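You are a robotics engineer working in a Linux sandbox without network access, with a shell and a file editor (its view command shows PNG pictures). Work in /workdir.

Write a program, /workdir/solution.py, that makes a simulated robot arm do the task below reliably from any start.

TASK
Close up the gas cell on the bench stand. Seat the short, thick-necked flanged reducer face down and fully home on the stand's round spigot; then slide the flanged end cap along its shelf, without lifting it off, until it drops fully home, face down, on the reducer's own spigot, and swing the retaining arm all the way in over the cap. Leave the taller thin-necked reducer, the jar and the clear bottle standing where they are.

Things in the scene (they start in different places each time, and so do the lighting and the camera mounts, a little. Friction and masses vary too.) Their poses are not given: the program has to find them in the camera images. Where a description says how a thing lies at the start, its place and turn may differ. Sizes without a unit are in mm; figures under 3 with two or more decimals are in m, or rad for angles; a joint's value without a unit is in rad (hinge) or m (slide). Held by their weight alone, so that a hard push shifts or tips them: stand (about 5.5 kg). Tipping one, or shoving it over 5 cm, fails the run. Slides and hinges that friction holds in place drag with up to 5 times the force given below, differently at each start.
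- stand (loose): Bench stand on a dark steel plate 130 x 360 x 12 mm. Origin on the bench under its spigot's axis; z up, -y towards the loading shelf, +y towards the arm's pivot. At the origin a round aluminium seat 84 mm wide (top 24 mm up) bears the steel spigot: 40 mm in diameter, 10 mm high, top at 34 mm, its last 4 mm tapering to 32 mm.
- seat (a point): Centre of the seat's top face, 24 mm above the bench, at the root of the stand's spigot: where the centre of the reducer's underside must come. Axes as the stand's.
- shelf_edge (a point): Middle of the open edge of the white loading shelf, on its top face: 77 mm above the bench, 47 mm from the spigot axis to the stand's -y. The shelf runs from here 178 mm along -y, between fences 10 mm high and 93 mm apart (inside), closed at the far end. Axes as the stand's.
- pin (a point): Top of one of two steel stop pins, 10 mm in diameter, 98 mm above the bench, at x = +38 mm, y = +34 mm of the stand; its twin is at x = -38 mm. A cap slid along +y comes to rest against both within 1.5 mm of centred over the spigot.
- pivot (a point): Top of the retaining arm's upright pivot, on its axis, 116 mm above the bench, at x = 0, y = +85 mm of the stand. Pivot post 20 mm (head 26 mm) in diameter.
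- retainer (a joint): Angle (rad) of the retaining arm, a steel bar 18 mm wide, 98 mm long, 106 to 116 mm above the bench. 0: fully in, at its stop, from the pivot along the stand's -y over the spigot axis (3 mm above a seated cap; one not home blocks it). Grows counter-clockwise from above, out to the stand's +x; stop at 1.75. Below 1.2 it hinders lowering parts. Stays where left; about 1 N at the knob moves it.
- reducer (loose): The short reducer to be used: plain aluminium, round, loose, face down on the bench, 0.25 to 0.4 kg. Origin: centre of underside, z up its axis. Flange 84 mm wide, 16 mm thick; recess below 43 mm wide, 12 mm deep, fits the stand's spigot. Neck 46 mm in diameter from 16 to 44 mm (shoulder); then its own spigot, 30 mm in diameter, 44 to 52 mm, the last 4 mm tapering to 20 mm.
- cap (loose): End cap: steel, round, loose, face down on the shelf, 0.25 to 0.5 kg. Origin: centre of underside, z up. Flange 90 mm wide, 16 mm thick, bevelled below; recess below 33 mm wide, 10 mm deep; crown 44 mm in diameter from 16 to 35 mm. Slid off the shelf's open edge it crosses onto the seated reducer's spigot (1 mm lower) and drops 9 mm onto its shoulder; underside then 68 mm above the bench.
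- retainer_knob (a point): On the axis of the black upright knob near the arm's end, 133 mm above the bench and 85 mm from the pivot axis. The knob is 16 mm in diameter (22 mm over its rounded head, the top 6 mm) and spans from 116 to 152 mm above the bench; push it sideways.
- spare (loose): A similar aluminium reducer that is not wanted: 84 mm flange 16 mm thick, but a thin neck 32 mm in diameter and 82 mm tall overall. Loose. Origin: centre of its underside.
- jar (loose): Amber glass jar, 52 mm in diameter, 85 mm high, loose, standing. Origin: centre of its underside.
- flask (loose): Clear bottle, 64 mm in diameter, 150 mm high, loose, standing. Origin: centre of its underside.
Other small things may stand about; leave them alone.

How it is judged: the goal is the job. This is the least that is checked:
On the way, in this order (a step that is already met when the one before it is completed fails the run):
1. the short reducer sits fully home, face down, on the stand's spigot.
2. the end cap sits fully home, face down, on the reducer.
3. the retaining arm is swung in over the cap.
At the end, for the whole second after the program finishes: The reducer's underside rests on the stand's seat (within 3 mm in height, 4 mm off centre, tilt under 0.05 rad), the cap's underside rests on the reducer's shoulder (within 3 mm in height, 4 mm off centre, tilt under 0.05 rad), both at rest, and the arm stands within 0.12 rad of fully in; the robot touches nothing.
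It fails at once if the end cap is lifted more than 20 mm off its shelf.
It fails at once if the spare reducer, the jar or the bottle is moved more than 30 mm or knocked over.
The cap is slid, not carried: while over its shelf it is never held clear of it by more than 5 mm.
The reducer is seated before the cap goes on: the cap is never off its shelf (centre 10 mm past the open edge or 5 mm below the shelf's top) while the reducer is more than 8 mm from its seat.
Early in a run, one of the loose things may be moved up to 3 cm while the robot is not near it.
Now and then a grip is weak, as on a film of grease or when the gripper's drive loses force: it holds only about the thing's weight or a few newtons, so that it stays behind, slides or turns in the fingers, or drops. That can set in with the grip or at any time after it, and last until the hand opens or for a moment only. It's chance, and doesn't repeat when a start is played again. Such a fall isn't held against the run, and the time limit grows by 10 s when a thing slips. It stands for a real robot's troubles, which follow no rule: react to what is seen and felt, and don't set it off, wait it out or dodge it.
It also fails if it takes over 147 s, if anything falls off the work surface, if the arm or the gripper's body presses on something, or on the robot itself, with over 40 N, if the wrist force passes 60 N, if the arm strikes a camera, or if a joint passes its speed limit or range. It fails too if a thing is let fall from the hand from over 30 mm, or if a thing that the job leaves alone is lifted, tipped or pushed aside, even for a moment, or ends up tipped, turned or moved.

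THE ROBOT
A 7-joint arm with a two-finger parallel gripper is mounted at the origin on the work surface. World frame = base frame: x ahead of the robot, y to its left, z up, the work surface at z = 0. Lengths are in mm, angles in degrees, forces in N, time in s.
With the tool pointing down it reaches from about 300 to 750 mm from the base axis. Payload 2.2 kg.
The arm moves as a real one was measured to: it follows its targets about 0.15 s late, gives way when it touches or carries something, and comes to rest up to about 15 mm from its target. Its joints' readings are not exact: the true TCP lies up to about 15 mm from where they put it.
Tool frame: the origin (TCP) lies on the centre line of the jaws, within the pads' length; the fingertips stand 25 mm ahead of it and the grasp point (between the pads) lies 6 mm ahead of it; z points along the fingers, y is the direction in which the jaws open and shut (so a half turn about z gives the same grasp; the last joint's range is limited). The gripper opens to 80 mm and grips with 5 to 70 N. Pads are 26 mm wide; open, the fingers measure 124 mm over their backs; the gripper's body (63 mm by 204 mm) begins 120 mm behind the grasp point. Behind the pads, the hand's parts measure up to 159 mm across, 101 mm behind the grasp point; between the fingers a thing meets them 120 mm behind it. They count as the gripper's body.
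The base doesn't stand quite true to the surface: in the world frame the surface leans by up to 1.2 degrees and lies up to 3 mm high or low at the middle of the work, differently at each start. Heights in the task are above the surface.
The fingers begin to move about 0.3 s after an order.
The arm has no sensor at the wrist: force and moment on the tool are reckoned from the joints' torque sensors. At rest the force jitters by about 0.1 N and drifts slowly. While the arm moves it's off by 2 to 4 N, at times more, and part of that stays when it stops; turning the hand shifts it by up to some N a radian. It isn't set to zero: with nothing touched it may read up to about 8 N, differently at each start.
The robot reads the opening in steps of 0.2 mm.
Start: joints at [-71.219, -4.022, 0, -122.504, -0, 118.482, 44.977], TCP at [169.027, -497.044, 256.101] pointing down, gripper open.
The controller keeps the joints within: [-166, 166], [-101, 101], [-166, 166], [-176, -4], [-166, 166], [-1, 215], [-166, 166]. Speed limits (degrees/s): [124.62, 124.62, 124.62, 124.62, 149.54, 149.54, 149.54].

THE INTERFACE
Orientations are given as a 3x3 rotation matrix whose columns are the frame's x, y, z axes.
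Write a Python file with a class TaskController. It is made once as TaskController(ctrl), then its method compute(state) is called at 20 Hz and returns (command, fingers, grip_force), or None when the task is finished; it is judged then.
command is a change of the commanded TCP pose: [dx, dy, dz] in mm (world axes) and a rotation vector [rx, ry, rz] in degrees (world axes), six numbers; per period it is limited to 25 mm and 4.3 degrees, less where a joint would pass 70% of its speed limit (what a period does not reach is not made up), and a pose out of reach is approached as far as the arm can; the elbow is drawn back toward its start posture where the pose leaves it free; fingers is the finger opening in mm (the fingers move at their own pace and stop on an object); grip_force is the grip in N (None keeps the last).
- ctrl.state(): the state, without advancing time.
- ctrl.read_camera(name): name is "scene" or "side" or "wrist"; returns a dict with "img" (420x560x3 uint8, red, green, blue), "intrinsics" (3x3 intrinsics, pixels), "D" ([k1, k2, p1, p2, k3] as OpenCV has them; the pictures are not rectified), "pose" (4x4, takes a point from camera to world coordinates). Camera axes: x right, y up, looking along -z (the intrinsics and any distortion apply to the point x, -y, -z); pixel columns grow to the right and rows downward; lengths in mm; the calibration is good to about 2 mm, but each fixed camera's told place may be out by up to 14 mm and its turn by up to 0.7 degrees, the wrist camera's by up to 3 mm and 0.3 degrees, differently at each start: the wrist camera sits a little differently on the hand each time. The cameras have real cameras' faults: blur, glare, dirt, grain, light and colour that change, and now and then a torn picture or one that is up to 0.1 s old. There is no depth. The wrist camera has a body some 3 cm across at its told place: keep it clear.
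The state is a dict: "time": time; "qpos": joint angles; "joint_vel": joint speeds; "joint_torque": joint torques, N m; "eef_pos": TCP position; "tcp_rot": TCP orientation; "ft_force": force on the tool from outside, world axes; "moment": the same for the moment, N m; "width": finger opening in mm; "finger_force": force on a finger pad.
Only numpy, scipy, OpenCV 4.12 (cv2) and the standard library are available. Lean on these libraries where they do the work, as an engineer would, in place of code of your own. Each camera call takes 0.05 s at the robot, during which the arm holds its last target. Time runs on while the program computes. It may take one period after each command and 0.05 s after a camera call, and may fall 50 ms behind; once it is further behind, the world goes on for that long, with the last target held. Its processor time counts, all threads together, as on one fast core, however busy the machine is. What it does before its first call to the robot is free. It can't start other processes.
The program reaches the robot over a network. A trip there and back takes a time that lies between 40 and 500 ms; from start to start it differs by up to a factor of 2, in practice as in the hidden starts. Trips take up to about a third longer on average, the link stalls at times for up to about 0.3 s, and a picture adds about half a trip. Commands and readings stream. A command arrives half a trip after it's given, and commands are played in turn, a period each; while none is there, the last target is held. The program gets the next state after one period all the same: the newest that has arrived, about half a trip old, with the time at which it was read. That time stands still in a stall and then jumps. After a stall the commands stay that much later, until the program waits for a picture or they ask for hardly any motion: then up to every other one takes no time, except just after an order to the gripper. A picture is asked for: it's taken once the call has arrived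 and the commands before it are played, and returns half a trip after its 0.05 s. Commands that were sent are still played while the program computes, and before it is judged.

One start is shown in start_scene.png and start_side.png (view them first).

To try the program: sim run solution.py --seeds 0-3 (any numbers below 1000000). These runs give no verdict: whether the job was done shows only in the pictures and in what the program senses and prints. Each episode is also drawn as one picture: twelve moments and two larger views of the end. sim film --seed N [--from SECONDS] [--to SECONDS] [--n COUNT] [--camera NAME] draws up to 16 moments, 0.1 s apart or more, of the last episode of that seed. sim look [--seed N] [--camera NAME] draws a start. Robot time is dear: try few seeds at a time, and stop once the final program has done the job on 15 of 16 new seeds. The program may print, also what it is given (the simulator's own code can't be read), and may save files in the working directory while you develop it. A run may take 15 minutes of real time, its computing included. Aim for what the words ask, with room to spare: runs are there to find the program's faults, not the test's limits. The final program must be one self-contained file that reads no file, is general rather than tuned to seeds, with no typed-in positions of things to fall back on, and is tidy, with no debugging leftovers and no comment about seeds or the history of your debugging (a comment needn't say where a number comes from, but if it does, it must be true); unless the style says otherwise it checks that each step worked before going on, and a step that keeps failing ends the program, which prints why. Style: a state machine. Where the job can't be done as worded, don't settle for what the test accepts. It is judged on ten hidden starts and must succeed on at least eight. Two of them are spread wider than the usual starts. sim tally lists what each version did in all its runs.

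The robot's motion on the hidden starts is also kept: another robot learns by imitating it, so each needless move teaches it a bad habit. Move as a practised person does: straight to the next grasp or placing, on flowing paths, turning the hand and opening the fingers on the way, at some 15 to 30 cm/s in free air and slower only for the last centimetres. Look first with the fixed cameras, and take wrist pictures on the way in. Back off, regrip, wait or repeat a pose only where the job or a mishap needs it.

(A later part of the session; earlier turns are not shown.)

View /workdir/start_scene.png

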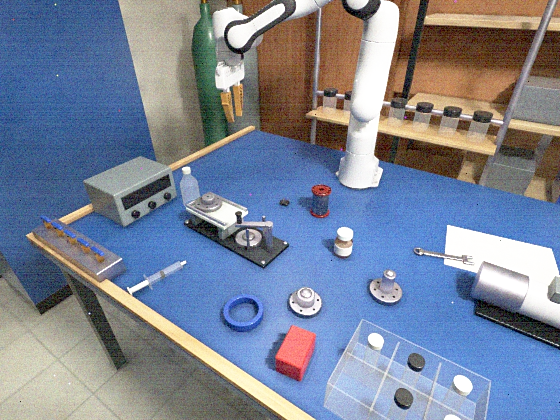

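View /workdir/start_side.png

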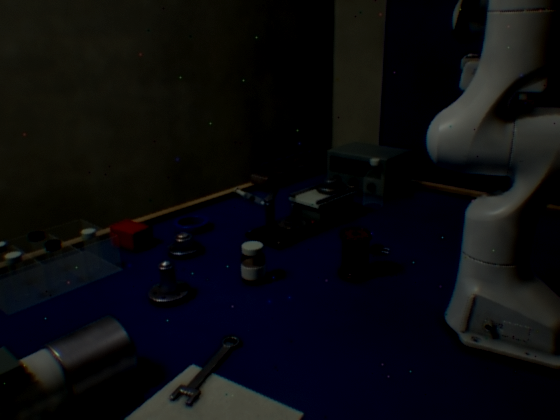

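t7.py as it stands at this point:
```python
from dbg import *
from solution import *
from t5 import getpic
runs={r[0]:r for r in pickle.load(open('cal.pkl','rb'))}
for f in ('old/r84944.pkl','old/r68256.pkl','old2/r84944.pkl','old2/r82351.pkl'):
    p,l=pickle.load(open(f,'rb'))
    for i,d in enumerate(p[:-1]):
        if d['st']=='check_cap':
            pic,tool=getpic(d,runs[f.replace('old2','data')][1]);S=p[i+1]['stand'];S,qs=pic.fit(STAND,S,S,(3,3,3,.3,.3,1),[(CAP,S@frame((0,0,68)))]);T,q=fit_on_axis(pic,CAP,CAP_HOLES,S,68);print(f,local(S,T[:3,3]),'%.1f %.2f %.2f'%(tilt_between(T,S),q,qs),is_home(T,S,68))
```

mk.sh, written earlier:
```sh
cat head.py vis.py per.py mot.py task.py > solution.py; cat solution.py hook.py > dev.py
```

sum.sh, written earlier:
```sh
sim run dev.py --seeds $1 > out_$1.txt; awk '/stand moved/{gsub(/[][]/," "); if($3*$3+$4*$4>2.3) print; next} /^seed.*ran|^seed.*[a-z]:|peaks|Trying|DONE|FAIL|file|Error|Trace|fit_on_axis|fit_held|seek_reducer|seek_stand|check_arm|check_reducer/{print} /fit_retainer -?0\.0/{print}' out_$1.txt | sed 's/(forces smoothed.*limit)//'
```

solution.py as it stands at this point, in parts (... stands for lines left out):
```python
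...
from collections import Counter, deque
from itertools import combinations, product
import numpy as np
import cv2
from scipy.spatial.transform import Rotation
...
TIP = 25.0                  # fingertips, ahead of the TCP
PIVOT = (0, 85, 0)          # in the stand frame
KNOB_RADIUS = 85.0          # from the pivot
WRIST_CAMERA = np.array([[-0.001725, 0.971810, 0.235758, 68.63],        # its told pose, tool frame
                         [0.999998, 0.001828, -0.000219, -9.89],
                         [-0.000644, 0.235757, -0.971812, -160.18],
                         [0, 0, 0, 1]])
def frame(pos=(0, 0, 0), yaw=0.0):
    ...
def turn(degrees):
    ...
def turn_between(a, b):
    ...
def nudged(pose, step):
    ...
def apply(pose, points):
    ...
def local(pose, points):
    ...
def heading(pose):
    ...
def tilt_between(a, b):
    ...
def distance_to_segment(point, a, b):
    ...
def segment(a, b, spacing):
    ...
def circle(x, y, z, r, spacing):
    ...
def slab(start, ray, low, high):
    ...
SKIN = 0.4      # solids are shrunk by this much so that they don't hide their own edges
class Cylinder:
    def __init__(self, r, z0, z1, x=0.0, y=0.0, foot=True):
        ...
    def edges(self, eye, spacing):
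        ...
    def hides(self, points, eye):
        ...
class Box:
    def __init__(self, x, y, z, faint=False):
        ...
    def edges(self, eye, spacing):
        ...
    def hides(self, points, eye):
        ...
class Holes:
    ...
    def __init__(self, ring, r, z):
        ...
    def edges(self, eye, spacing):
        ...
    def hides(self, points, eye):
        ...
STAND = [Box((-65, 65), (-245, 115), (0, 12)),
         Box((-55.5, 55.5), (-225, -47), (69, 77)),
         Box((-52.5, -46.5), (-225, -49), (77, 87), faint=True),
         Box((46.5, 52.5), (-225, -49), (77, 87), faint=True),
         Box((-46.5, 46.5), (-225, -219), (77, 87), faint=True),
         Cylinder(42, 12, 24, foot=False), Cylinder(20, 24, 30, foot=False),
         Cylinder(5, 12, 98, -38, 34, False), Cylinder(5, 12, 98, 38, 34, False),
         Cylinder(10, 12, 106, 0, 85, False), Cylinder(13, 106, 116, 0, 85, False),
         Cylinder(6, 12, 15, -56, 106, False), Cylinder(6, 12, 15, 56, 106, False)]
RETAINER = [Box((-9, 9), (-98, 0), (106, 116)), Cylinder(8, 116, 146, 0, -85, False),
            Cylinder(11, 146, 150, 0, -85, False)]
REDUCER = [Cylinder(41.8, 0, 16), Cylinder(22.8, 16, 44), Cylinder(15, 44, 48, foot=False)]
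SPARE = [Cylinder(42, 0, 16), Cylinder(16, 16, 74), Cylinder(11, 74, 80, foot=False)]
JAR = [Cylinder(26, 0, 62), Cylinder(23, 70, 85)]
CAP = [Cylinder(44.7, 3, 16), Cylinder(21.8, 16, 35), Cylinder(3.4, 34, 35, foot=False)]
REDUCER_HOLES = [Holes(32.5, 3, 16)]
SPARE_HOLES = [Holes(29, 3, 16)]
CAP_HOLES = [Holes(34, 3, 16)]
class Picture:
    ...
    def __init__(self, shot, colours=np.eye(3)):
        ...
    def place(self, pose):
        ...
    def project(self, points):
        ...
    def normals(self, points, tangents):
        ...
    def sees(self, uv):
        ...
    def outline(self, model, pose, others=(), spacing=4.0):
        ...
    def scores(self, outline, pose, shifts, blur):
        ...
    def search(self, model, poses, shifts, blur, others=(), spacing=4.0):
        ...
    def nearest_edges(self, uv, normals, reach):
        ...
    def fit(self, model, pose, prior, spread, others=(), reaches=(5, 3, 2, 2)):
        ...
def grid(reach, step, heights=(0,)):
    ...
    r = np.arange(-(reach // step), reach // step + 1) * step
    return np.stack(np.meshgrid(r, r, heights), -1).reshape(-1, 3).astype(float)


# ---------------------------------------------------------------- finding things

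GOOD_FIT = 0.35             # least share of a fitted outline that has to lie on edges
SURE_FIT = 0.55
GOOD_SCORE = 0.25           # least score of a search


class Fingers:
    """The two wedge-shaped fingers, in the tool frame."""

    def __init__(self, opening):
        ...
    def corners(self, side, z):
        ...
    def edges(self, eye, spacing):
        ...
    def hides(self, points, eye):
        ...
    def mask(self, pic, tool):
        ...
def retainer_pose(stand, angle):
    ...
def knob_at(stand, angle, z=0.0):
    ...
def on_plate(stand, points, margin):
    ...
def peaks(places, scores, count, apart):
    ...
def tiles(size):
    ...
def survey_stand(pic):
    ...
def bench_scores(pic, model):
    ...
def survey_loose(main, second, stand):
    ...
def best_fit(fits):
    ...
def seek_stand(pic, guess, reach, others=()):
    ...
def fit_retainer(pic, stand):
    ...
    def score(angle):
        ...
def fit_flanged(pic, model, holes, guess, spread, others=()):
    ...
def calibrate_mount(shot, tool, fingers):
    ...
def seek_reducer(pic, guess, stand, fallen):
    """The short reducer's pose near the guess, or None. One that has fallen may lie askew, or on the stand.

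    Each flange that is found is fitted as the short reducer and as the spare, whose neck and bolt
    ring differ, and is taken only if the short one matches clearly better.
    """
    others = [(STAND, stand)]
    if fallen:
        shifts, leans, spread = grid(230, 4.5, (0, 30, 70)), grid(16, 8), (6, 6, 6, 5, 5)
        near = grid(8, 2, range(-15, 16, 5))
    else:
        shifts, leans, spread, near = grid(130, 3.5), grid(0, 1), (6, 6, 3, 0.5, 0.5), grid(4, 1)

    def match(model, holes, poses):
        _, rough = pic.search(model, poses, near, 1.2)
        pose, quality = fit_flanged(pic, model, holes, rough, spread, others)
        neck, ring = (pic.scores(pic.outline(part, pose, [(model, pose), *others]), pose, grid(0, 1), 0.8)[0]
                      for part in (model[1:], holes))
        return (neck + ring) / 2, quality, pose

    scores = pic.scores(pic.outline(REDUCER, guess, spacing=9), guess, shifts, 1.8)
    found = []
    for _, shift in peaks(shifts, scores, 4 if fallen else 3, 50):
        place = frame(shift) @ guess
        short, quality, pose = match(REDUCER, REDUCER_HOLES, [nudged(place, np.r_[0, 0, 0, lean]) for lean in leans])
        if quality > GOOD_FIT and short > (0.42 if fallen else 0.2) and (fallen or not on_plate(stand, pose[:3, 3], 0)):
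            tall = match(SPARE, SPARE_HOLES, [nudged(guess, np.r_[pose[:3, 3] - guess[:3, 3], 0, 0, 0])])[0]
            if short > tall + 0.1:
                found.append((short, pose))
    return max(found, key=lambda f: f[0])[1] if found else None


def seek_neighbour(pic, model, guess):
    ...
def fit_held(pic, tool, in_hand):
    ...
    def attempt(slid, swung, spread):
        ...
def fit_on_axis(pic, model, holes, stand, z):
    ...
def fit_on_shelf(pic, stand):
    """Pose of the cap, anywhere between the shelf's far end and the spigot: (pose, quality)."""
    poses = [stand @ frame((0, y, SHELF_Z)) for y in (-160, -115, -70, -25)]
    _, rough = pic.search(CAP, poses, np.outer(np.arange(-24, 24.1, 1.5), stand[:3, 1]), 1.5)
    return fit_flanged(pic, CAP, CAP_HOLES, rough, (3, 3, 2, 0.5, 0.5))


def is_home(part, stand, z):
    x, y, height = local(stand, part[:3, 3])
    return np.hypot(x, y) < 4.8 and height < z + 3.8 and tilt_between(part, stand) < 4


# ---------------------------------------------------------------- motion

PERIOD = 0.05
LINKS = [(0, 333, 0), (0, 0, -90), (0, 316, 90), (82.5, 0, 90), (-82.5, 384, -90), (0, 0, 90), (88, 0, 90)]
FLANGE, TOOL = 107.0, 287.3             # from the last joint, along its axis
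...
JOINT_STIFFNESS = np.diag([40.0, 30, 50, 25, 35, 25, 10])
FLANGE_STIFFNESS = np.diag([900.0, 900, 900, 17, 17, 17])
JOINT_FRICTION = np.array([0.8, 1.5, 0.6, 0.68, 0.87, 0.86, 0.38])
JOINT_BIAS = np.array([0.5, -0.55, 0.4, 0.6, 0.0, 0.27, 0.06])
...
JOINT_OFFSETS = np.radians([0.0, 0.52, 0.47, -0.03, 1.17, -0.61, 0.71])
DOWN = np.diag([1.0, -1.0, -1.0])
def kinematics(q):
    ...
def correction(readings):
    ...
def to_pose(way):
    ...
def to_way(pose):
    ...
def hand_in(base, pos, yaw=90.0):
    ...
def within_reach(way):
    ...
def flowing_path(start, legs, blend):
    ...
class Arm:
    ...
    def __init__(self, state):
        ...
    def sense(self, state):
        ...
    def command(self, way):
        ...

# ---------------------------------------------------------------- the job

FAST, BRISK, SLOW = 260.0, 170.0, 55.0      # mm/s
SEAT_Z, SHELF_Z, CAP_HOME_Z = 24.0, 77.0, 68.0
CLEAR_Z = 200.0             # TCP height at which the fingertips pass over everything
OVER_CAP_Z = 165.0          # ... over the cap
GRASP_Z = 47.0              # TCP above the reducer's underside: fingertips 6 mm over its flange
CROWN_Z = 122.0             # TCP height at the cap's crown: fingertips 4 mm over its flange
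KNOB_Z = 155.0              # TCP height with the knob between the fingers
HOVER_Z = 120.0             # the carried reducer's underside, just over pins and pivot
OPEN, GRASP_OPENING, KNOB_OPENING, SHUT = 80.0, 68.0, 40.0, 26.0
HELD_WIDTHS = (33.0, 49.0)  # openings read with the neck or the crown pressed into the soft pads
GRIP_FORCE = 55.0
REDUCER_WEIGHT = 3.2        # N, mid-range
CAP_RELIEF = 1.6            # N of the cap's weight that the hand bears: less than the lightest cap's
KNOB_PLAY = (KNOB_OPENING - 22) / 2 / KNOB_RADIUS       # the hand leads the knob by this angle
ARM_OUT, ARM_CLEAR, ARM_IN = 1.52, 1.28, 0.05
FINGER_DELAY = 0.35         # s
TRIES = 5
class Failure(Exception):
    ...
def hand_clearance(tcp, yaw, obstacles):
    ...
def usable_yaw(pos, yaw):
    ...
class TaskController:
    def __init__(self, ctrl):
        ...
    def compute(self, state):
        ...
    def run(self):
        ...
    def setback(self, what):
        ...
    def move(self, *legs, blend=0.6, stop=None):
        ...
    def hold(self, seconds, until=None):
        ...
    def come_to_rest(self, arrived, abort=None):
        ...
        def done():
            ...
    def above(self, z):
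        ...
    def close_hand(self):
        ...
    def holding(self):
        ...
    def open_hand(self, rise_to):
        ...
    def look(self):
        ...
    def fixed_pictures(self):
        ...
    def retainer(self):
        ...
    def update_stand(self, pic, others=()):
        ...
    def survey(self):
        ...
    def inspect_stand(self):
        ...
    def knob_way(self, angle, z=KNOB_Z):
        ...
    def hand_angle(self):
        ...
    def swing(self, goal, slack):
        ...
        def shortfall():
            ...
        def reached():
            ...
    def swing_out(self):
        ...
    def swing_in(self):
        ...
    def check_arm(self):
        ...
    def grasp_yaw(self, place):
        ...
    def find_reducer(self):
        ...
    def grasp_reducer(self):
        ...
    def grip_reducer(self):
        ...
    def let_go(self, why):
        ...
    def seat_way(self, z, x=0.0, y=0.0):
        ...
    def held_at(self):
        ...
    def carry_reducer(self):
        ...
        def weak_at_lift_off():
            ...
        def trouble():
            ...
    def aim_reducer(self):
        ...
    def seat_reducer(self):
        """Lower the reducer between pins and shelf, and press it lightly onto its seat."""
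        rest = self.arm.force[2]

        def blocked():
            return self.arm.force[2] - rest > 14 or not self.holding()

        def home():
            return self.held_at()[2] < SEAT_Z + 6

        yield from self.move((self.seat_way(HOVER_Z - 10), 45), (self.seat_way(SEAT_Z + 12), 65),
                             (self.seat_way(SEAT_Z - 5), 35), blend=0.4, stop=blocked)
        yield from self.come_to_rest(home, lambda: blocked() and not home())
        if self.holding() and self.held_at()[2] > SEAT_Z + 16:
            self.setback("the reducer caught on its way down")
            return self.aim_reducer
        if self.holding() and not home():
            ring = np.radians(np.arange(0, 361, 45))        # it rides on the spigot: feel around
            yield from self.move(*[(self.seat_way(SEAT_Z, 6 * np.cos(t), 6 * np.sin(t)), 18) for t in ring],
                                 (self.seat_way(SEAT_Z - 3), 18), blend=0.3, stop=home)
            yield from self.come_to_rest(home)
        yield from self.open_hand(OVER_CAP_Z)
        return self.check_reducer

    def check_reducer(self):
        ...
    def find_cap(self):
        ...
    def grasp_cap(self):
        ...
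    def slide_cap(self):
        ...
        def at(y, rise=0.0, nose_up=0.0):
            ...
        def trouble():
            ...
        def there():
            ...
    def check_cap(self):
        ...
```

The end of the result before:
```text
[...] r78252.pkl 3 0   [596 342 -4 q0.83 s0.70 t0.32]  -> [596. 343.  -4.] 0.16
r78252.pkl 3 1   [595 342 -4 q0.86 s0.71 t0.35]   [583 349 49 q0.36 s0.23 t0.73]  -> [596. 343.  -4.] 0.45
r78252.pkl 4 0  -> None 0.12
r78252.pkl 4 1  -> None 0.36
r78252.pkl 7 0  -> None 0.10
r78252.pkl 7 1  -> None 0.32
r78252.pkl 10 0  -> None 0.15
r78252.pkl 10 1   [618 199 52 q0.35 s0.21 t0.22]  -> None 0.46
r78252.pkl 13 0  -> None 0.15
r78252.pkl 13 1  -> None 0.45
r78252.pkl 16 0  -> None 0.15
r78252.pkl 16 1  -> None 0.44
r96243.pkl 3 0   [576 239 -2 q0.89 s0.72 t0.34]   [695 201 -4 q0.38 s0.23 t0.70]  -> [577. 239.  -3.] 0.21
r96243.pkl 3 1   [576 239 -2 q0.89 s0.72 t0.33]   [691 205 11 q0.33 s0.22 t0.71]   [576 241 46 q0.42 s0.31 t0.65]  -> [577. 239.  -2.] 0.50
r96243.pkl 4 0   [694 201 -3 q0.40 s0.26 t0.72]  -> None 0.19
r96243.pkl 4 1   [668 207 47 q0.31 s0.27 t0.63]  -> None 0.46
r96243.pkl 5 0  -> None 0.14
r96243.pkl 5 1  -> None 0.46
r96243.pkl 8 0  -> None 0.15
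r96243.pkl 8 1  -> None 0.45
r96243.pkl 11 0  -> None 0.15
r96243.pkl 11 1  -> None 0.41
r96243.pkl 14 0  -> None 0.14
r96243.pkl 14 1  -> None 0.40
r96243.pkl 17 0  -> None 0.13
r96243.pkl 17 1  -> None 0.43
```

```bash
cd /workdir; python3 - <<'E'
s=open('per.py').read()
s=s.replace("height < z + 3.8 and tilt_between(part, stand) < 4","height < z + 5.5 and tilt_between(part, stand) < 4").replace("(6, 6, 3, 0.5, 0.5), grid(4, 1)","(6, 6, 1.5, 0.5, 0.5), grid(4, 1)")
s=s.replace('''def is_home(part, stand, z):
''','''def is_home(part, stand, z):
    """A part that misses its spigot stands 9 mm higher, or tipped; heights are seen to some 3 mm."""
''')
s=s.replace('''        if quality > GOOD_FIT and short > (0.42 if fallen else 0.2) and (fallen or not on_plate(stand, pose[:3, 3], 0)):
''','''        plausible = short > 0.42 if fallen else short > 0.22 and not on_plate(stand, pose[:3, 3], 0)
        if plausible and quality > GOOD_FIT:
''')
s=s.replace("found.append((short, pose))\n    return max(found, key=lambda f: f[0])[1] if found else None","found.append((pose, short))\n    return best_fit(found)[0] if found else None")
s=s.replace("SURE_FIT = 0.55","SURE_FIT = 0.55             # a share that leaves no doubt")
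open('per.py','w').write(s)
s=open('task.py').read()
s=s.replace("[2] < SEAT_Z + 6","[2] < SEAT_Z + 7").replace("(self.seat_way(SEAT_Z - 5), 35)","(self.seat_way(SEAT_Z - 4), 35)").replace("> SEAT_Z + 16","> SEAT_Z + 18")
s=s.replace("GRASP_Z = 47.0              # TCP above the reducer's underside: fingertips 6 mm","GRASP_Z = 49.0              # TCP above the reducer's underside: fingertips 8 mm")
open('task.py','w').write(s)
E
sh mk.sh; python3 t7.py; mv data/r* old2/; sh sum.sh 21-23; sed -n '/the job$/,$p' solution.py; awk 'length>120' solution.py
```

```text
old/r84944.pkl [-1.98 -5.46 75.93] 6.8 0.46 0.64 False
old/r84944.pkl [-2.5  -2.79 71.64] 0.5 0.49 0.63 True
old/r84944.pkl [-2.43 -3.67 74.09] 5.5 0.49 0.62 False
old/r68256.pkl [ 0.06 -0.32 69.72] 0.3 0.90 0.68 True
old2/r84944.pkl [ -0.31 -12.75  76.45] 1.0 0.86 0.66 False
old2/r84944.pkl [ -0.43 -11.07  75.89] 0.9 0.86 0.68 False
old2/r84944.pkl [-1.04 -0.88 67.83] 0.4 0.85 0.68 True
old2/r82351.pkl [-1.93 -2.77 69.38] 0.4 0.76 0.72 True
seed 21: ran (41.66 s, 0.83 s of it while the program computed)
  peaks : {'wrist_N': 7.57, 'joint_speed': 0.39}
         seek_stand [633.  -81.8  -0.5] [-0.7  0.7 -8.9] q 0.72
         seek_reducer (array([605.5, 387.9,  -5.9]), array([ 20. , -18.1,  -0.5]))
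         fit_held [ 0.3 -0.6 48.3] was [ 0.9  0.  49.4] axis [-0.1  0. ] q 0.66
    23.0 check_reducer [-0.1 -0.6 72.7] 42.56999999999999 [-0.7 -0.4 24.3]
         fit_on_axis [ 0.2 -0.6 24.6] tilt 2.1 q 0.77
         fit_on_axis [ 0.2  1.  66.8] tilt 0.1 q 0.85
    38.1 check_arm [ -9.   -3.6 155.6] 40.095 
         fit_retainer 0.03 q 0.46
    DONE
    file 79011
seed 22: ran (38.92 s, 1.15 s of it while the program computed)
  peaks : {'wrist_N': 7.81, 'joint_speed': 0.51}
         seek_stand [608.2 -75.   -2.5] [-0.4  0.2  4.3] q 0.63
         seek_reducer (array([522.6, 221.1,  -4.8]), array([ 24.6, -16.9,  -0.3]))
         fit_held [ 0.2 -0.5 48. ] was [ 0.3  0.  49.1] axis [-0.  0.] q 0.71
    21.4 check_reducer [ 0.  -0.5 72.4] 42.56999999999999 [-0.6 -0.3 24.3]
         fit_on_axis [ 0.1 -0.5 23.2] tilt 1.1 q 0.88
         fit_on_axis [-0.2  0.8 67.4] tilt 0.2 q 0.88
    35.6 check_arm [ -9.   -4.1 155.5] 40.095 
         fit_retainer 0.01 q 0.55
    DONE
    file 81604
seed 23: ran (40.49 s, 0.83 s of it while the program computed)
  peaks : {'wrist_N': 10.13, 'joint_speed': 0.59}
         seek_stand [500.4 -71.9   4.6] [-1.1  0.2 -8.6] q 0.64
         seek_reducer (array([656.8, 243.2,  -1.6]), array([ 18.8, -19.2,   0.4]))
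         fit_held [-0.3 -0.2 44.9] was [-0.1  0.  48.2] axis [-0.2 -0.1] q 0.86
    22.1 check_reducer [ 0.4  0.4 69.4] 42.56999999999999 [ 0.1 -0.  24.5]
         fit_on_axis [ 0.8 -0.5 25.5] tilt 0.3 q 0.88
         fit_on_axis [ 0.1  0.8 68.3] tilt 0.3 q 0.84
    36.9 check_arm [-11.4  -2.9 155.8] 40.095 
         fit_retainer 0.00 q 0.52
    DONE
    file 65002
seed 21 drawn, picture: /workdir/pics/film_53_21.png
seed 22 drawn, picture: /workdir/pics/film_53_22.png
seed 23 drawn, picture: /workdir/pics/film_53_23.png
# ---------------------------------------------------------------- the job

FAST, BRISK, SLOW = 260.0, 170.0, 55.0      # mm/s
SEAT_Z, SHELF_Z, CAP_HOME_Z = 24.0, 77.0, 68.0
CLEAR_Z = 200.0             # TCP height at which the fingertips pass over everything
OVER_CAP_Z = 165.0          # ... over the cap
GRASP_Z = 49.0              # TCP above the reducer's underside: fingertips 8 mm over its flange
CROWN_Z = 122.0             # TCP height at the cap's crown: fingertips 4 mm over its flange
KNOB_Z = 155.0              # TCP height with the knob between the fingers
HOVER_Z = 120.0             # the carried reducer's underside, just over pins and pivot
OPEN, GRASP_OPENING, KNOB_OPENING, SHUT = 80.0, 68.0, 40.0, 26.0
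HELD_WIDTHS = (33.0, 49.0)  # openings read with the neck or the crown pressed into the soft pads
GRIP_FORCE = 55.0
REDUCER_WEIGHT = 3.2        # N, mid-range
CAP_RELIEF = 1.6            # N of the cap's weight that the hand bears: less than the lightest cap's
KNOB_PLAY = (KNOB_OPENING - 22) / 2 / KNOB_RADIUS       # the hand leads the knob by this angle
ARM_OUT, ARM_CLEAR, ARM_IN = 1.52, 1.28, 0.05
FINGER_DELAY = 0.35         # s
TRIES = 5


class Failure(Exception):
    pass


def hand_clearance(tcp, yaw, obstacles):
    """Least gap between the open hand and upright cylinders given as (centre, radius, top)."""
    gaps = []
    for centre, radius, top in obstacles:
        height = top - (tcp[2] - TIP) + 8
        if height > 0:
            if height < 115:
                half = (14, GRASP_OPENING / 2 + 6 + 0.41 * height)
            else:
                half = (32, 80 if height < 139 else 102)
            beyond = np.abs(local(frame(tcp, yaw), centre)[:2]) - half
            gaps.append(np.linalg.norm(np.maximum(beyond, 0)) + min(beyond.max(), 0) - radius)
    return min(gaps, default=np.inf)


def usable_yaw(pos, yaw):
    """The nearest hand yaw at pos that keeps the last joint well inside its range."""
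    bearing = np.degrees(np.arctan2(pos[1], pos[0]))
    return np.clip(yaw, bearing - 100, min(bearing + 190, 215))


class TaskController:
    def __init__(self, ctrl):
        self.ctrl = ctrl
        self.arm = None
        self.opening = OPEN
        self.mount = None               # correction of the wrist camera's told place, tool frame
        self.stand = self.angle = None  # the stand's pose and the retainer's angle
        self.reducer = self.cap = None  # their poses, as last seen
        self.in_hand = None             # the reducer's pose in the tool frame
        self.candidates = []            # places at which to look for the reducer, the best first
        self.tried = []                 # ... and places at which it wasn't
        self.spare = self.jar = None    # their places
        self.handled = False            # the reducer has been in the hand
        self.held_back = False          # the last swing in met resistance
        self.exit = ()                  # legs with which the next move has to start
        self.setbacks = Counter()
        self.machine = self.run()

    def compute(self, state):
        self.arm = self.arm or Arm(state)
        self.arm.sense(state)
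        command = next(self.machine, None)
        return None if command is None else (command, self.opening, GRIP_FORCE)

    def run(self):
        state = self.survey
        try:
            while state:
                state = yield from state()
            print("Done: the reducer is seated, the cap is home and the retaining arm is in.")
        except Failure as reason:
            print(f"Stopped in {state.__name__}: {reason}.")

    def setback(self, what):
        """Note that a step didn't work, and give up once that has happened too often."""
        self.setbacks[what] += 1
        if self.setbacks[what] >= TRIES:
            raise Failure(f"{what}, {TRIES} times")
        print(f"Trying again: {what}.")
        return self.setbacks[what]

    # ---- moving

    def move(self, *legs, blend=0.6, stop=None):
        """Flow along any pending exit legs and then these; brake, and return False, if stop() holds."""
        legs, self.exit = (*self.exit, *legs), ()
        for way in flowing_path(self.arm.way, legs, blend):
            if stop and stop():
                step = way - self.arm.way
                for share in (0.7, 0.4, 0.15):
                    yield self.arm.command(self.arm.way + share * step)
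                return False
            yield self.arm.command(way)
        return True

    def hold(self, seconds, until=None):
        for _ in range(round(seconds / PERIOD)):
            if until and until():
                return
            yield self.arm.command(self.arm.way)

    def come_to_rest(self, arrived, abort=None):
        """Hold until the late readings show that the hand has stopped, at its goal or short of it."""
        seen, start = deque(maxlen=3), self.arm.time

        def done():
            if not seen or self.arm.time > seen[-1][0]:
                seen.append((self.arm.time, self.arm.pos))
            still = len(seen) == 3 and np.linalg.norm(seen[0][1] - seen[-1][1]) < 0.6
            return (abort and abort()) or (still and (arrived() or self.arm.time > start + 1.1))

        yield from self.hold(2.5, done)

    def above(self, z):
        """Waypoint straight over the present one, at height z in the stand's frame at least."""
        rise = max(z - local(self.stand, self.arm.way[:3])[2], 0)
        return self.arm.way + np.r_[rise * self.stand[:3, 2], 0, 0, 0]

    def close_hand(self):
        """Close the fingers, until they are felt to squeeze or are seen to be shut."""
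        self.opening = SHUT
        yield from self.hold(2.0, lambda: self.arm.width < HELD_WIDTHS[0]
                             or (self.holding() and self.arm.squeeze > 0.1 * GRIP_FORCE))

    def holding(self):
        return HELD_WIDTHS[0] < self.arm.width < HELD_WIDTHS[1]

    def open_hand(self, rise_to):
        """Stop pressing and open the fingers; the next move then starts by rising to a height."""
        self.opening, self.arm.load = GRASP_OPENING, 0.0
        if self.holding():
            yield from self.move((np.r_[self.arm.pos, self.arm.way[3:]], BRISK), blend=0.25)
        yield from self.hold(FINGER_DELAY)
        self.exit = [(self.above(rise_to), BRISK)]

    # ---- looking

    def look(self):
        """A wrist picture with the fingers masked out, and the tool's pose when it was taken."""
        yield from self.hold(0.2)
        shot = self.ctrl.read_camera("wrist")
        self.arm.sense(self.ctrl.state())
        shot = dict(shot, pose=self.arm.to_true @ shot["pose"])
        tool, fingers = shot["pose"] @ np.linalg.inv(WRIST_CAMERA), Fingers(self.arm.width)
        if self.mount is None and self.opening >= GRASP_OPENING:
            self.mount = calibrate_mount(shot, tool, fingers)
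        pic = Picture(shot)
        pic.place(tool @ (np.eye(4) if self.mount is None else self.mount) @ WRIST_CAMERA)
        fingers.mask(pic, tool)
        return pic, tool

    def fixed_pictures(self):
        return [Picture(self.ctrl.read_camera(name)) for name in ("scene", "side")]

    def retainer(self):
        return RETAINER, retainer_pose(self.stand, self.angle)

    def update_stand(self, pic, others=()):
        """Fit the stand afresh. True if it is seen about where it was; if not, look again."""
        others, before = [self.retainer(), *others], self.stand
        pose, quality = pic.fit(STAND, before, before, (3, 3, 3, 0.3, 0.3, 1), others)
        if quality < SURE_FIT:
            pose, quality = best_fit([(pose, quality), seek_stand(pic, before, 45, others)])
        if quality > GOOD_FIT:
            self.stand = pose
            if np.linalg.norm(pose[:2, 3] - before[:2, 3]) < 5:
                return True
        self.setback("the stand isn't seen where it was")
        return False

    # ---- states: the stand

    def survey(self):
        """Rough places of everything, from the fixed cameras."""
        yield from self.hold(PERIOD)
        pics = self.fixed_pictures()
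        for pic in pics:
            score, self.stand = survey_stand(pic)
            if score > GOOD_SCORE:
                self.candidates, self.spare, self.jar = survey_loose(*pics, self.stand)
                return self.inspect_stand
        self.setback("the fixed cameras don't show the stand")
        return self.survey

    def inspect_stand(self):
        """The stand's exact pose and the retainer's angle, on the way to the reducer."""
        self.opening = OPEN
        yield from self.move((hand_in(self.stand, (10, 0, 235)), FAST), blend=0.8)
        pic, _ = yield from self.look()
        pose, quality = seek_stand(pic, self.stand, 80)
        self.angle, score = fit_retainer(pic, pose)
        if quality > GOOD_FIT:
            self.stand = pose
            if score > GOOD_SCORE:
                return self.find_reducer if self.angle > ARM_CLEAR else self.swing_out
        if self.setback("the wrist camera doesn't show the stand and its arm") == 2:
            return self.survey
        return self.inspect_stand

    # ---- states: the retaining arm

    def knob_way(self, angle, z=KNOB_Z):
        """Hand pose that straddles the knob, the jaws roughly along its path."""
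        way = hand_in(self.stand, local(self.stand, knob_at(self.stand, angle, z)), 98 + 0.55 * np.degrees(angle))
        way[5] = usable_yaw(way, way[5])
        return way

    def hand_angle(self):
        x, y, _ = local(self.stand, self.arm.pos) - PIVOT
        return np.arctan2(x, -y)

    def swing(self, goal, slack):
        """Come down around the knob and push it to within slack of the angle goal; True if it got there."""
        self.opening = KNOB_OPENING
        sense = np.sign(goal - self.angle)
        end = goal + sense * (KNOB_PLAY + 0.1)

        def shortfall():
            return sense * (goal - self.hand_angle()) + KNOB_PLAY

        def reached():
            return shortfall() < slack and local(self.stand, self.arm.pos)[2] < KNOB_Z + 10

        arc = [(self.knob_way(a), 120 if abs(a - end) > 0.25 else 70) for a in np.linspace(self.angle, end, 13)[1:]]
        yield from self.move((self.knob_way(self.angle, CLEAR_Z + 3), BRISK), (self.knob_way(self.angle), 100), *arc,
                             blend=0.5)
        yield from self.come_to_rest(reached)
        if not reached() and shortfall() < slack + 0.1:     # a stiff hinge holds the soft arm back
            yield from self.move((self.knob_way(end + sense * 0.05), SLOW), blend=0.3)
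            yield from self.come_to_rest(reached)
        self.angle = goal if reached() else goal - sense * shortfall()
        free = self.angle + sense * KNOB_PLAY / 2
        self.exit = [(self.knob_way(free), 100), (self.knob_way(free, CLEAR_Z + 5), BRISK)]
        return reached()

    def swing_out(self):
        """Swing the retaining arm out of the way."""
        done = yield from self.swing(ARM_OUT, 0.15)
        if not done:
            self.setback("the retaining arm didn't swing out")
        if self.cap is not None:
            return self.find_cap
        return self.find_reducer if done else self.inspect_stand

    def swing_in(self):
        """Swing the retaining arm in to its stop."""
        self.held_back = not (yield from self.swing(0.0, 0.025))
        return self.check_arm

    def check_arm(self):
        """With the hand clear: is the retaining arm in? If the cap blocked it, that is seated anew."""
        yield from self.move((self.knob_way(self.angle - KNOB_PLAY / 2, CLEAR_Z + 5), BRISK), blend=0.5)
        pic, _ = yield from self.look()
        if not self.update_stand(pic, [(CAP, self.cap)]):
            return self.check_arm
        angle, score = fit_retainer(pic, self.stand)
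        if score < GOOD_SCORE:
            self.setback("the retaining arm can't be made out")
            return self.check_arm
        self.angle = angle
        if angle < ARM_IN:
            return None
        self.setback("the retaining arm isn't fully in")
        return self.swing_out if self.held_back and angle > 0.15 else self.swing_in

    # ---- states: the reducer

    def grasp_yaw(self, place):
        """The hand's yaw at the reducer: as it will be at the seat, unless something is in the way."""
        obstacles = [(self.spare, 16, 82), (self.jar, 26, 85), (knob_at(self.stand, self.angle), 11, 152)]
        obstacles += [(apply(self.retainer()[1], (0, -d, 0)), 13, 116) for d in (0, 30, 60, 90)]
        obstacles += [(apply(self.stand, (x, 34, 0)), 5, 98) for x in (-38, 38)]
        obstacles += [(apply(self.stand, (x, y, 0)), 12, 87) for x in (-45, 0, 45) for y in range(-215, -50, 20)]
        tcp, best = place + (0, 0, GRASP_Z - self.stand[2, 3]), heading(self.stand) + 90
        return max(usable_yaw(place, best + np.arange(-90, 91, 5)),
                   key=lambda yaw: min(hand_clearance(tcp, yaw, obstacles), 28) - 0.1 * abs(yaw - best))

    def find_reducer(self):
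        """Fly in over the reducer's likely place; make sure it is the short one and fix its pose."""
        self.opening = GRASP_OPENING
        guess = self.stand @ frame((*local(self.stand, self.candidates[0])[:2], 0))
        place = guess[:3, 3]
        yield from self.move((hand_in(frame(place, self.grasp_yaw(place)), (-40, 0, CLEAR_Z + 5), 0), FAST))
        pic, _ = yield from self.look()
        self.reducer = seek_reducer(pic, guess, self.stand, self.handled)
        if self.reducer is None:
            if self.setback("the short reducer isn't seen standing where it was expected") > 1 or self.handled:
                self.tried.append(place)
                fresh = survey_loose(*self.fixed_pictures(), self.stand)[0]
                self.candidates = [p for p in fresh if all(np.linalg.norm((p - t)[:2]) > 60 for t in self.tried)]
                if not self.candidates:
                    raise Failure("the short reducer isn't to be found standing face down")
            return self.find_reducer
        self.tried = []
        if not self.handled:
            shift = self.reducer[:3, 3] - place
            self.spare = seek_neighbour(pic, SPARE, self.spare + shift)
            self.jar = seek_neighbour(pic, JAR, self.jar + shift)
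        self.candidates = [self.reducer[:3, 3]]
        return self.check_reducer if is_home(self.reducer, self.stand, SEAT_Z) else self.grasp_reducer

    def grasp_reducer(self):
        """Take the reducer by its neck."""
        yaw = self.grasp_yaw(self.reducer[:3, 3]) - heading(self.reducer)
        over, near, at = (hand_in(self.reducer, (0, 0, GRASP_Z + rise), yaw) for rise in (100, 18, 0))
        if np.linalg.norm(self.reducer[:2, 3] - knob_at(self.stand, self.angle)[:2]) < 130:
            over[2] = max(over[2], self.stand[2, 3] + CLEAR_Z)
        yield from self.move((over, FAST), (near, 200), (at, SLOW), blend=0.5)
        self.handled = True
        return self.grip_reducer

    def grip_reducer(self):
        yield from self.close_hand()
        if not self.holding():
            return (yield from self.let_go("the fingers didn't close on the reducer's neck"))
        self.in_hand = np.linalg.inv(self.arm.pose) @ self.reducer
        self.in_hand[1, 3] = 0          # the jaws have centred it
        self.arm.load = REDUCER_WEIGHT
        return self.carry_reducer

    def let_go(self, why):
        """Open the hand, to look for the reducer again."""
        self.setback(why)
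        yield from self.open_hand(CLEAR_Z)
        return self.find_reducer

    def seat_way(self, z, x=0.0, y=0.0):
        """Hand pose that puts the held reducer's underside at (x, y, z) of the stand, square to it."""
        spin = heading(to_pose(np.r_[0, 0, 0, 0, 0, 90]) @ self.in_hand)
        return to_way(self.stand @ frame((x, y, z), spin) @ np.linalg.inv(self.in_hand))

    def held_at(self):
        """Where the held reducer's underside is, in the stand's frame."""
        return local(self.stand, apply(self.arm.pose, self.in_hand[:3, 3]))

    def carry_reducer(self):
        """Lift the reducer over whatever lies on the way and bring it over the seat."""
        gap = distance_to_segment(knob_at(self.stand, self.angle)[:2], self.reducer[:2, 3], self.stand[:2, 3])
        height = 175 if gap < 80 else 142
        start, held, squeezes = self.arm.way, deque([self.arm.pos], 5), [self.arm.squeeze]

        def weak_at_lift_off():
            return self.arm.squeeze < min(0.55 * GRIP_FORCE, max(squeezes)) and self.arm.way[2] - start[2] < 12

        def trouble():
            squeezes.append(self.arm.squeeze)
            if self.holding():
                held.append(self.arm.pos)
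            return not self.holding() or weak_at_lift_off()

        if (yield from self.move((self.above(height + GRASP_Z), 200), (self.seat_way(height), FAST),
                                 (self.seat_way(HOVER_Z), 110), stop=trouble)):
            return self.aim_reducer
        if self.holding() and self.arm.way[2] - start[2] < 25:
            self.setback("the grip on the reducer went weak")
            self.arm.load = 0.0
            yield from self.move((start, SLOW), blend=0.3)
            self.opening = GRASP_OPENING
            yield from self.hold(2.0, lambda: self.arm.width > HELD_WIDTHS[1])
            return self.grip_reducer
        self.candidates = [held[0]]
        return (yield from self.let_go("the reducer slipped out of the hand"))

    def aim_reducer(self):
        """See the reducer in the hand and the stop pins in one picture."""
        if np.linalg.norm(self.arm.way - self.seat_way(HOVER_Z)) > 3:
            yield from self.move((self.seat_way(HOVER_Z), 90))
        pic, tool = yield from self.look()
        if not self.holding():
            self.candidates = [self.arm.pos]
            return (yield from self.let_go("the reducer slipped out of the hand"))
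        held, quality = fit_held(pic, tool, self.in_hand)
        if quality < GOOD_FIT:
            self.setback("the reducer in the hand can't be made out")
            return self.aim_reducer
        self.in_hand = np.linalg.inv(tool) @ held
        if not self.update_stand(pic, [(REDUCER, held)]):
            return self.aim_reducer
        angle, score = fit_retainer(pic, self.stand)
        if score > GOOD_SCORE:
            self.angle = angle
        if self.angle < 1.0:
            raise Failure("the retaining arm is back in the reducer's way")
        return self.seat_reducer

    def seat_reducer(self):
        """Lower the reducer between pins and shelf, and press it lightly onto its seat."""
        rest = self.arm.force[2]

        def blocked():
            return self.arm.force[2] - rest > 14 or not self.holding()

        def home():
            return self.held_at()[2] < SEAT_Z + 7

        yield from self.move((self.seat_way(HOVER_Z - 10), 45), (self.seat_way(SEAT_Z + 12), 65),
                             (self.seat_way(SEAT_Z - 4), 35), blend=0.4, stop=blocked)
        yield from self.come_to_rest(home, lambda: blocked() and not home())
        if self.holding() and self.held_at()[2] > SEAT_Z + 18:
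            self.setback("the reducer caught on its way down")
            return self.aim_reducer
        if self.holding() and not home():
            ring = np.radians(np.arange(0, 361, 45))        # it rides on the spigot: feel around
            yield from self.move(*[(self.seat_way(SEAT_Z, 6 * np.cos(t), 6 * np.sin(t)), 18) for t in ring],
                                 (self.seat_way(SEAT_Z - 3), 18), blend=0.3, stop=home)
            yield from self.come_to_rest(home)
        yield from self.open_hand(OVER_CAP_Z)
        return self.check_reducer

    def check_reducer(self):
        """On the way to the cap: is the reducer home, and where is the cap?"""
        yield from self.move((hand_in(self.stand, (0, -85, 175)), BRISK))
        pic, _ = yield from self.look()
        if not self.update_stand(pic, [(REDUCER, self.stand @ frame((0, 0, SEAT_Z)))]):
            return self.check_reducer
        self.reducer, quality = fit_on_axis(pic, REDUCER, REDUCER_HOLES, self.stand, SEAT_Z)
        if quality < GOOD_FIT or not is_home(self.reducer, self.stand, SEAT_Z):
            self.candidates = [self.stand[:3, 3]]
            return (yield from self.let_go("the reducer isn't home on the stand"))
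        self.cap, quality = fit_on_shelf(pic, self.stand)
        return self.grasp_cap if quality > GOOD_FIT else self.find_cap

    # ---- states: the cap

    def find_cap(self):
        """Look for the cap along the whole shelf."""
        self.opening = OPEN
        yield from self.move((hand_in(self.stand, (0, -90, 220)), BRISK))
        pic, _ = yield from self.look()
        self.cap, quality = fit_on_shelf(pic, self.stand)
        if quality > GOOD_FIT:
            return self.grasp_cap
        self.setback("the cap can't be made out on its shelf")
        return self.check_cap

    def grasp_cap(self):
        """Take the cap by its crown."""
        self.opening = GRASP_OPENING
        x, y, _ = local(self.stand, self.cap[:3, 3])
        over, near, at = (hand_in(self.stand, (x, y, z)) for z in (OVER_CAP_Z, CROWN_Z + 14, CROWN_Z))
        yield from self.move((over, 200), (near, BRISK), (at, SLOW), blend=0.5)
        yield from self.close_hand()
        if self.holding():
            return self.slide_cap
        self.setback("the fingers didn't close on the cap's crown")
        yield from self.open_hand(OVER_CAP_Z)
        return self.find_cap

    def slide_cap(self):
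        """Slide the cap up to the stop pins and let it sink home.

        The hand bears part of its weight, and eases its nose up while it crosses the shelf's
        edge, the heel staying down: else it pitches there and catches on the reducer's spigot.
        """
        self.arm.load = CAP_RELIEF
        start, rest = local(self.stand, self.arm.way[:3])[1], self.arm.force
        home_x, home_y = np.clip(local(self.stand, self.reducer[:3, 3])[:2], -1.2, 1.2)
        drop = SHELF_Z - CAP_HOME_Z

        def at(y, rise=0.0, nose_up=0.0):
            x = home_x if y > -20 else 0.0
            return hand_in(self.stand @ nudged(frame((x, y, CROWN_Z + rise)), (0, 0, 0, nose_up, 0, 0)), (0, 0, 0))

        def trouble():
            return not self.holding() or (rest - self.arm.force) @ self.stand[:3, 1] > 14

        def there():
            return local(self.stand, self.arm.pos)[1] > home_y - 4

        crossing = [(at(max(start, -75), 0.5, 1.5), 140), (at(max(start, -30), 0.5, 1.5), 75)]
        for lead in (3.5, 9):           # the soft arm trails its target by the cap's friction
            yield from self.move(*crossing, (at(home_y + lead, -1), 45), (at(home_y + lead - 1, -4), 12),
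                                 (at(home_y, -drop - 4), 30), blend=0.5, stop=trouble)
            yield from self.come_to_rest(lambda: there() and local(self.stand, self.arm.pos)[2] < CROWN_Z - 7, trouble)
            if trouble() or there():
                break
            crossing = [(at(home_y), SLOW)]
        held = self.holding()
        yield from self.open_hand(OVER_CAP_Z)
        if held:
            return self.check_cap
        self.setback("the cap slipped out of the hand")
        return self.find_cap

    def check_cap(self):
        """On the way to the knob: is the cap home, and where is the retaining arm?"""
        yield from self.move((hand_in(self.stand, (10, 0, CLEAR_Z + 5)), BRISK), blend=0.5)
        pic, _ = yield from self.look()
        if not self.update_stand(pic, [(CAP, self.stand @ frame((0, 0, CAP_HOME_Z)))]):
            return self.check_cap
        self.cap, quality = fit_on_axis(pic, CAP, CAP_HOLES, self.stand, CAP_HOME_Z)
        doubt = "the cap isn't seen home on the reducer"
        if quality > (GOOD_FIT if self.setbacks[doubt] else SURE_FIT) and is_home(self.cap, self.stand, CAP_HOME_Z):
            angle, score = fit_retainer(pic, self.stand)
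            if score > GOOD_SCORE:
                self.angle = angle
            return self.swing_in
        self.setback(doubt)
        self.cap, quality = best_fit([(self.cap, quality), fit_on_shelf(pic, self.stand)])
        return self.grasp_cap if quality > GOOD_FIT else self.find_cap
```

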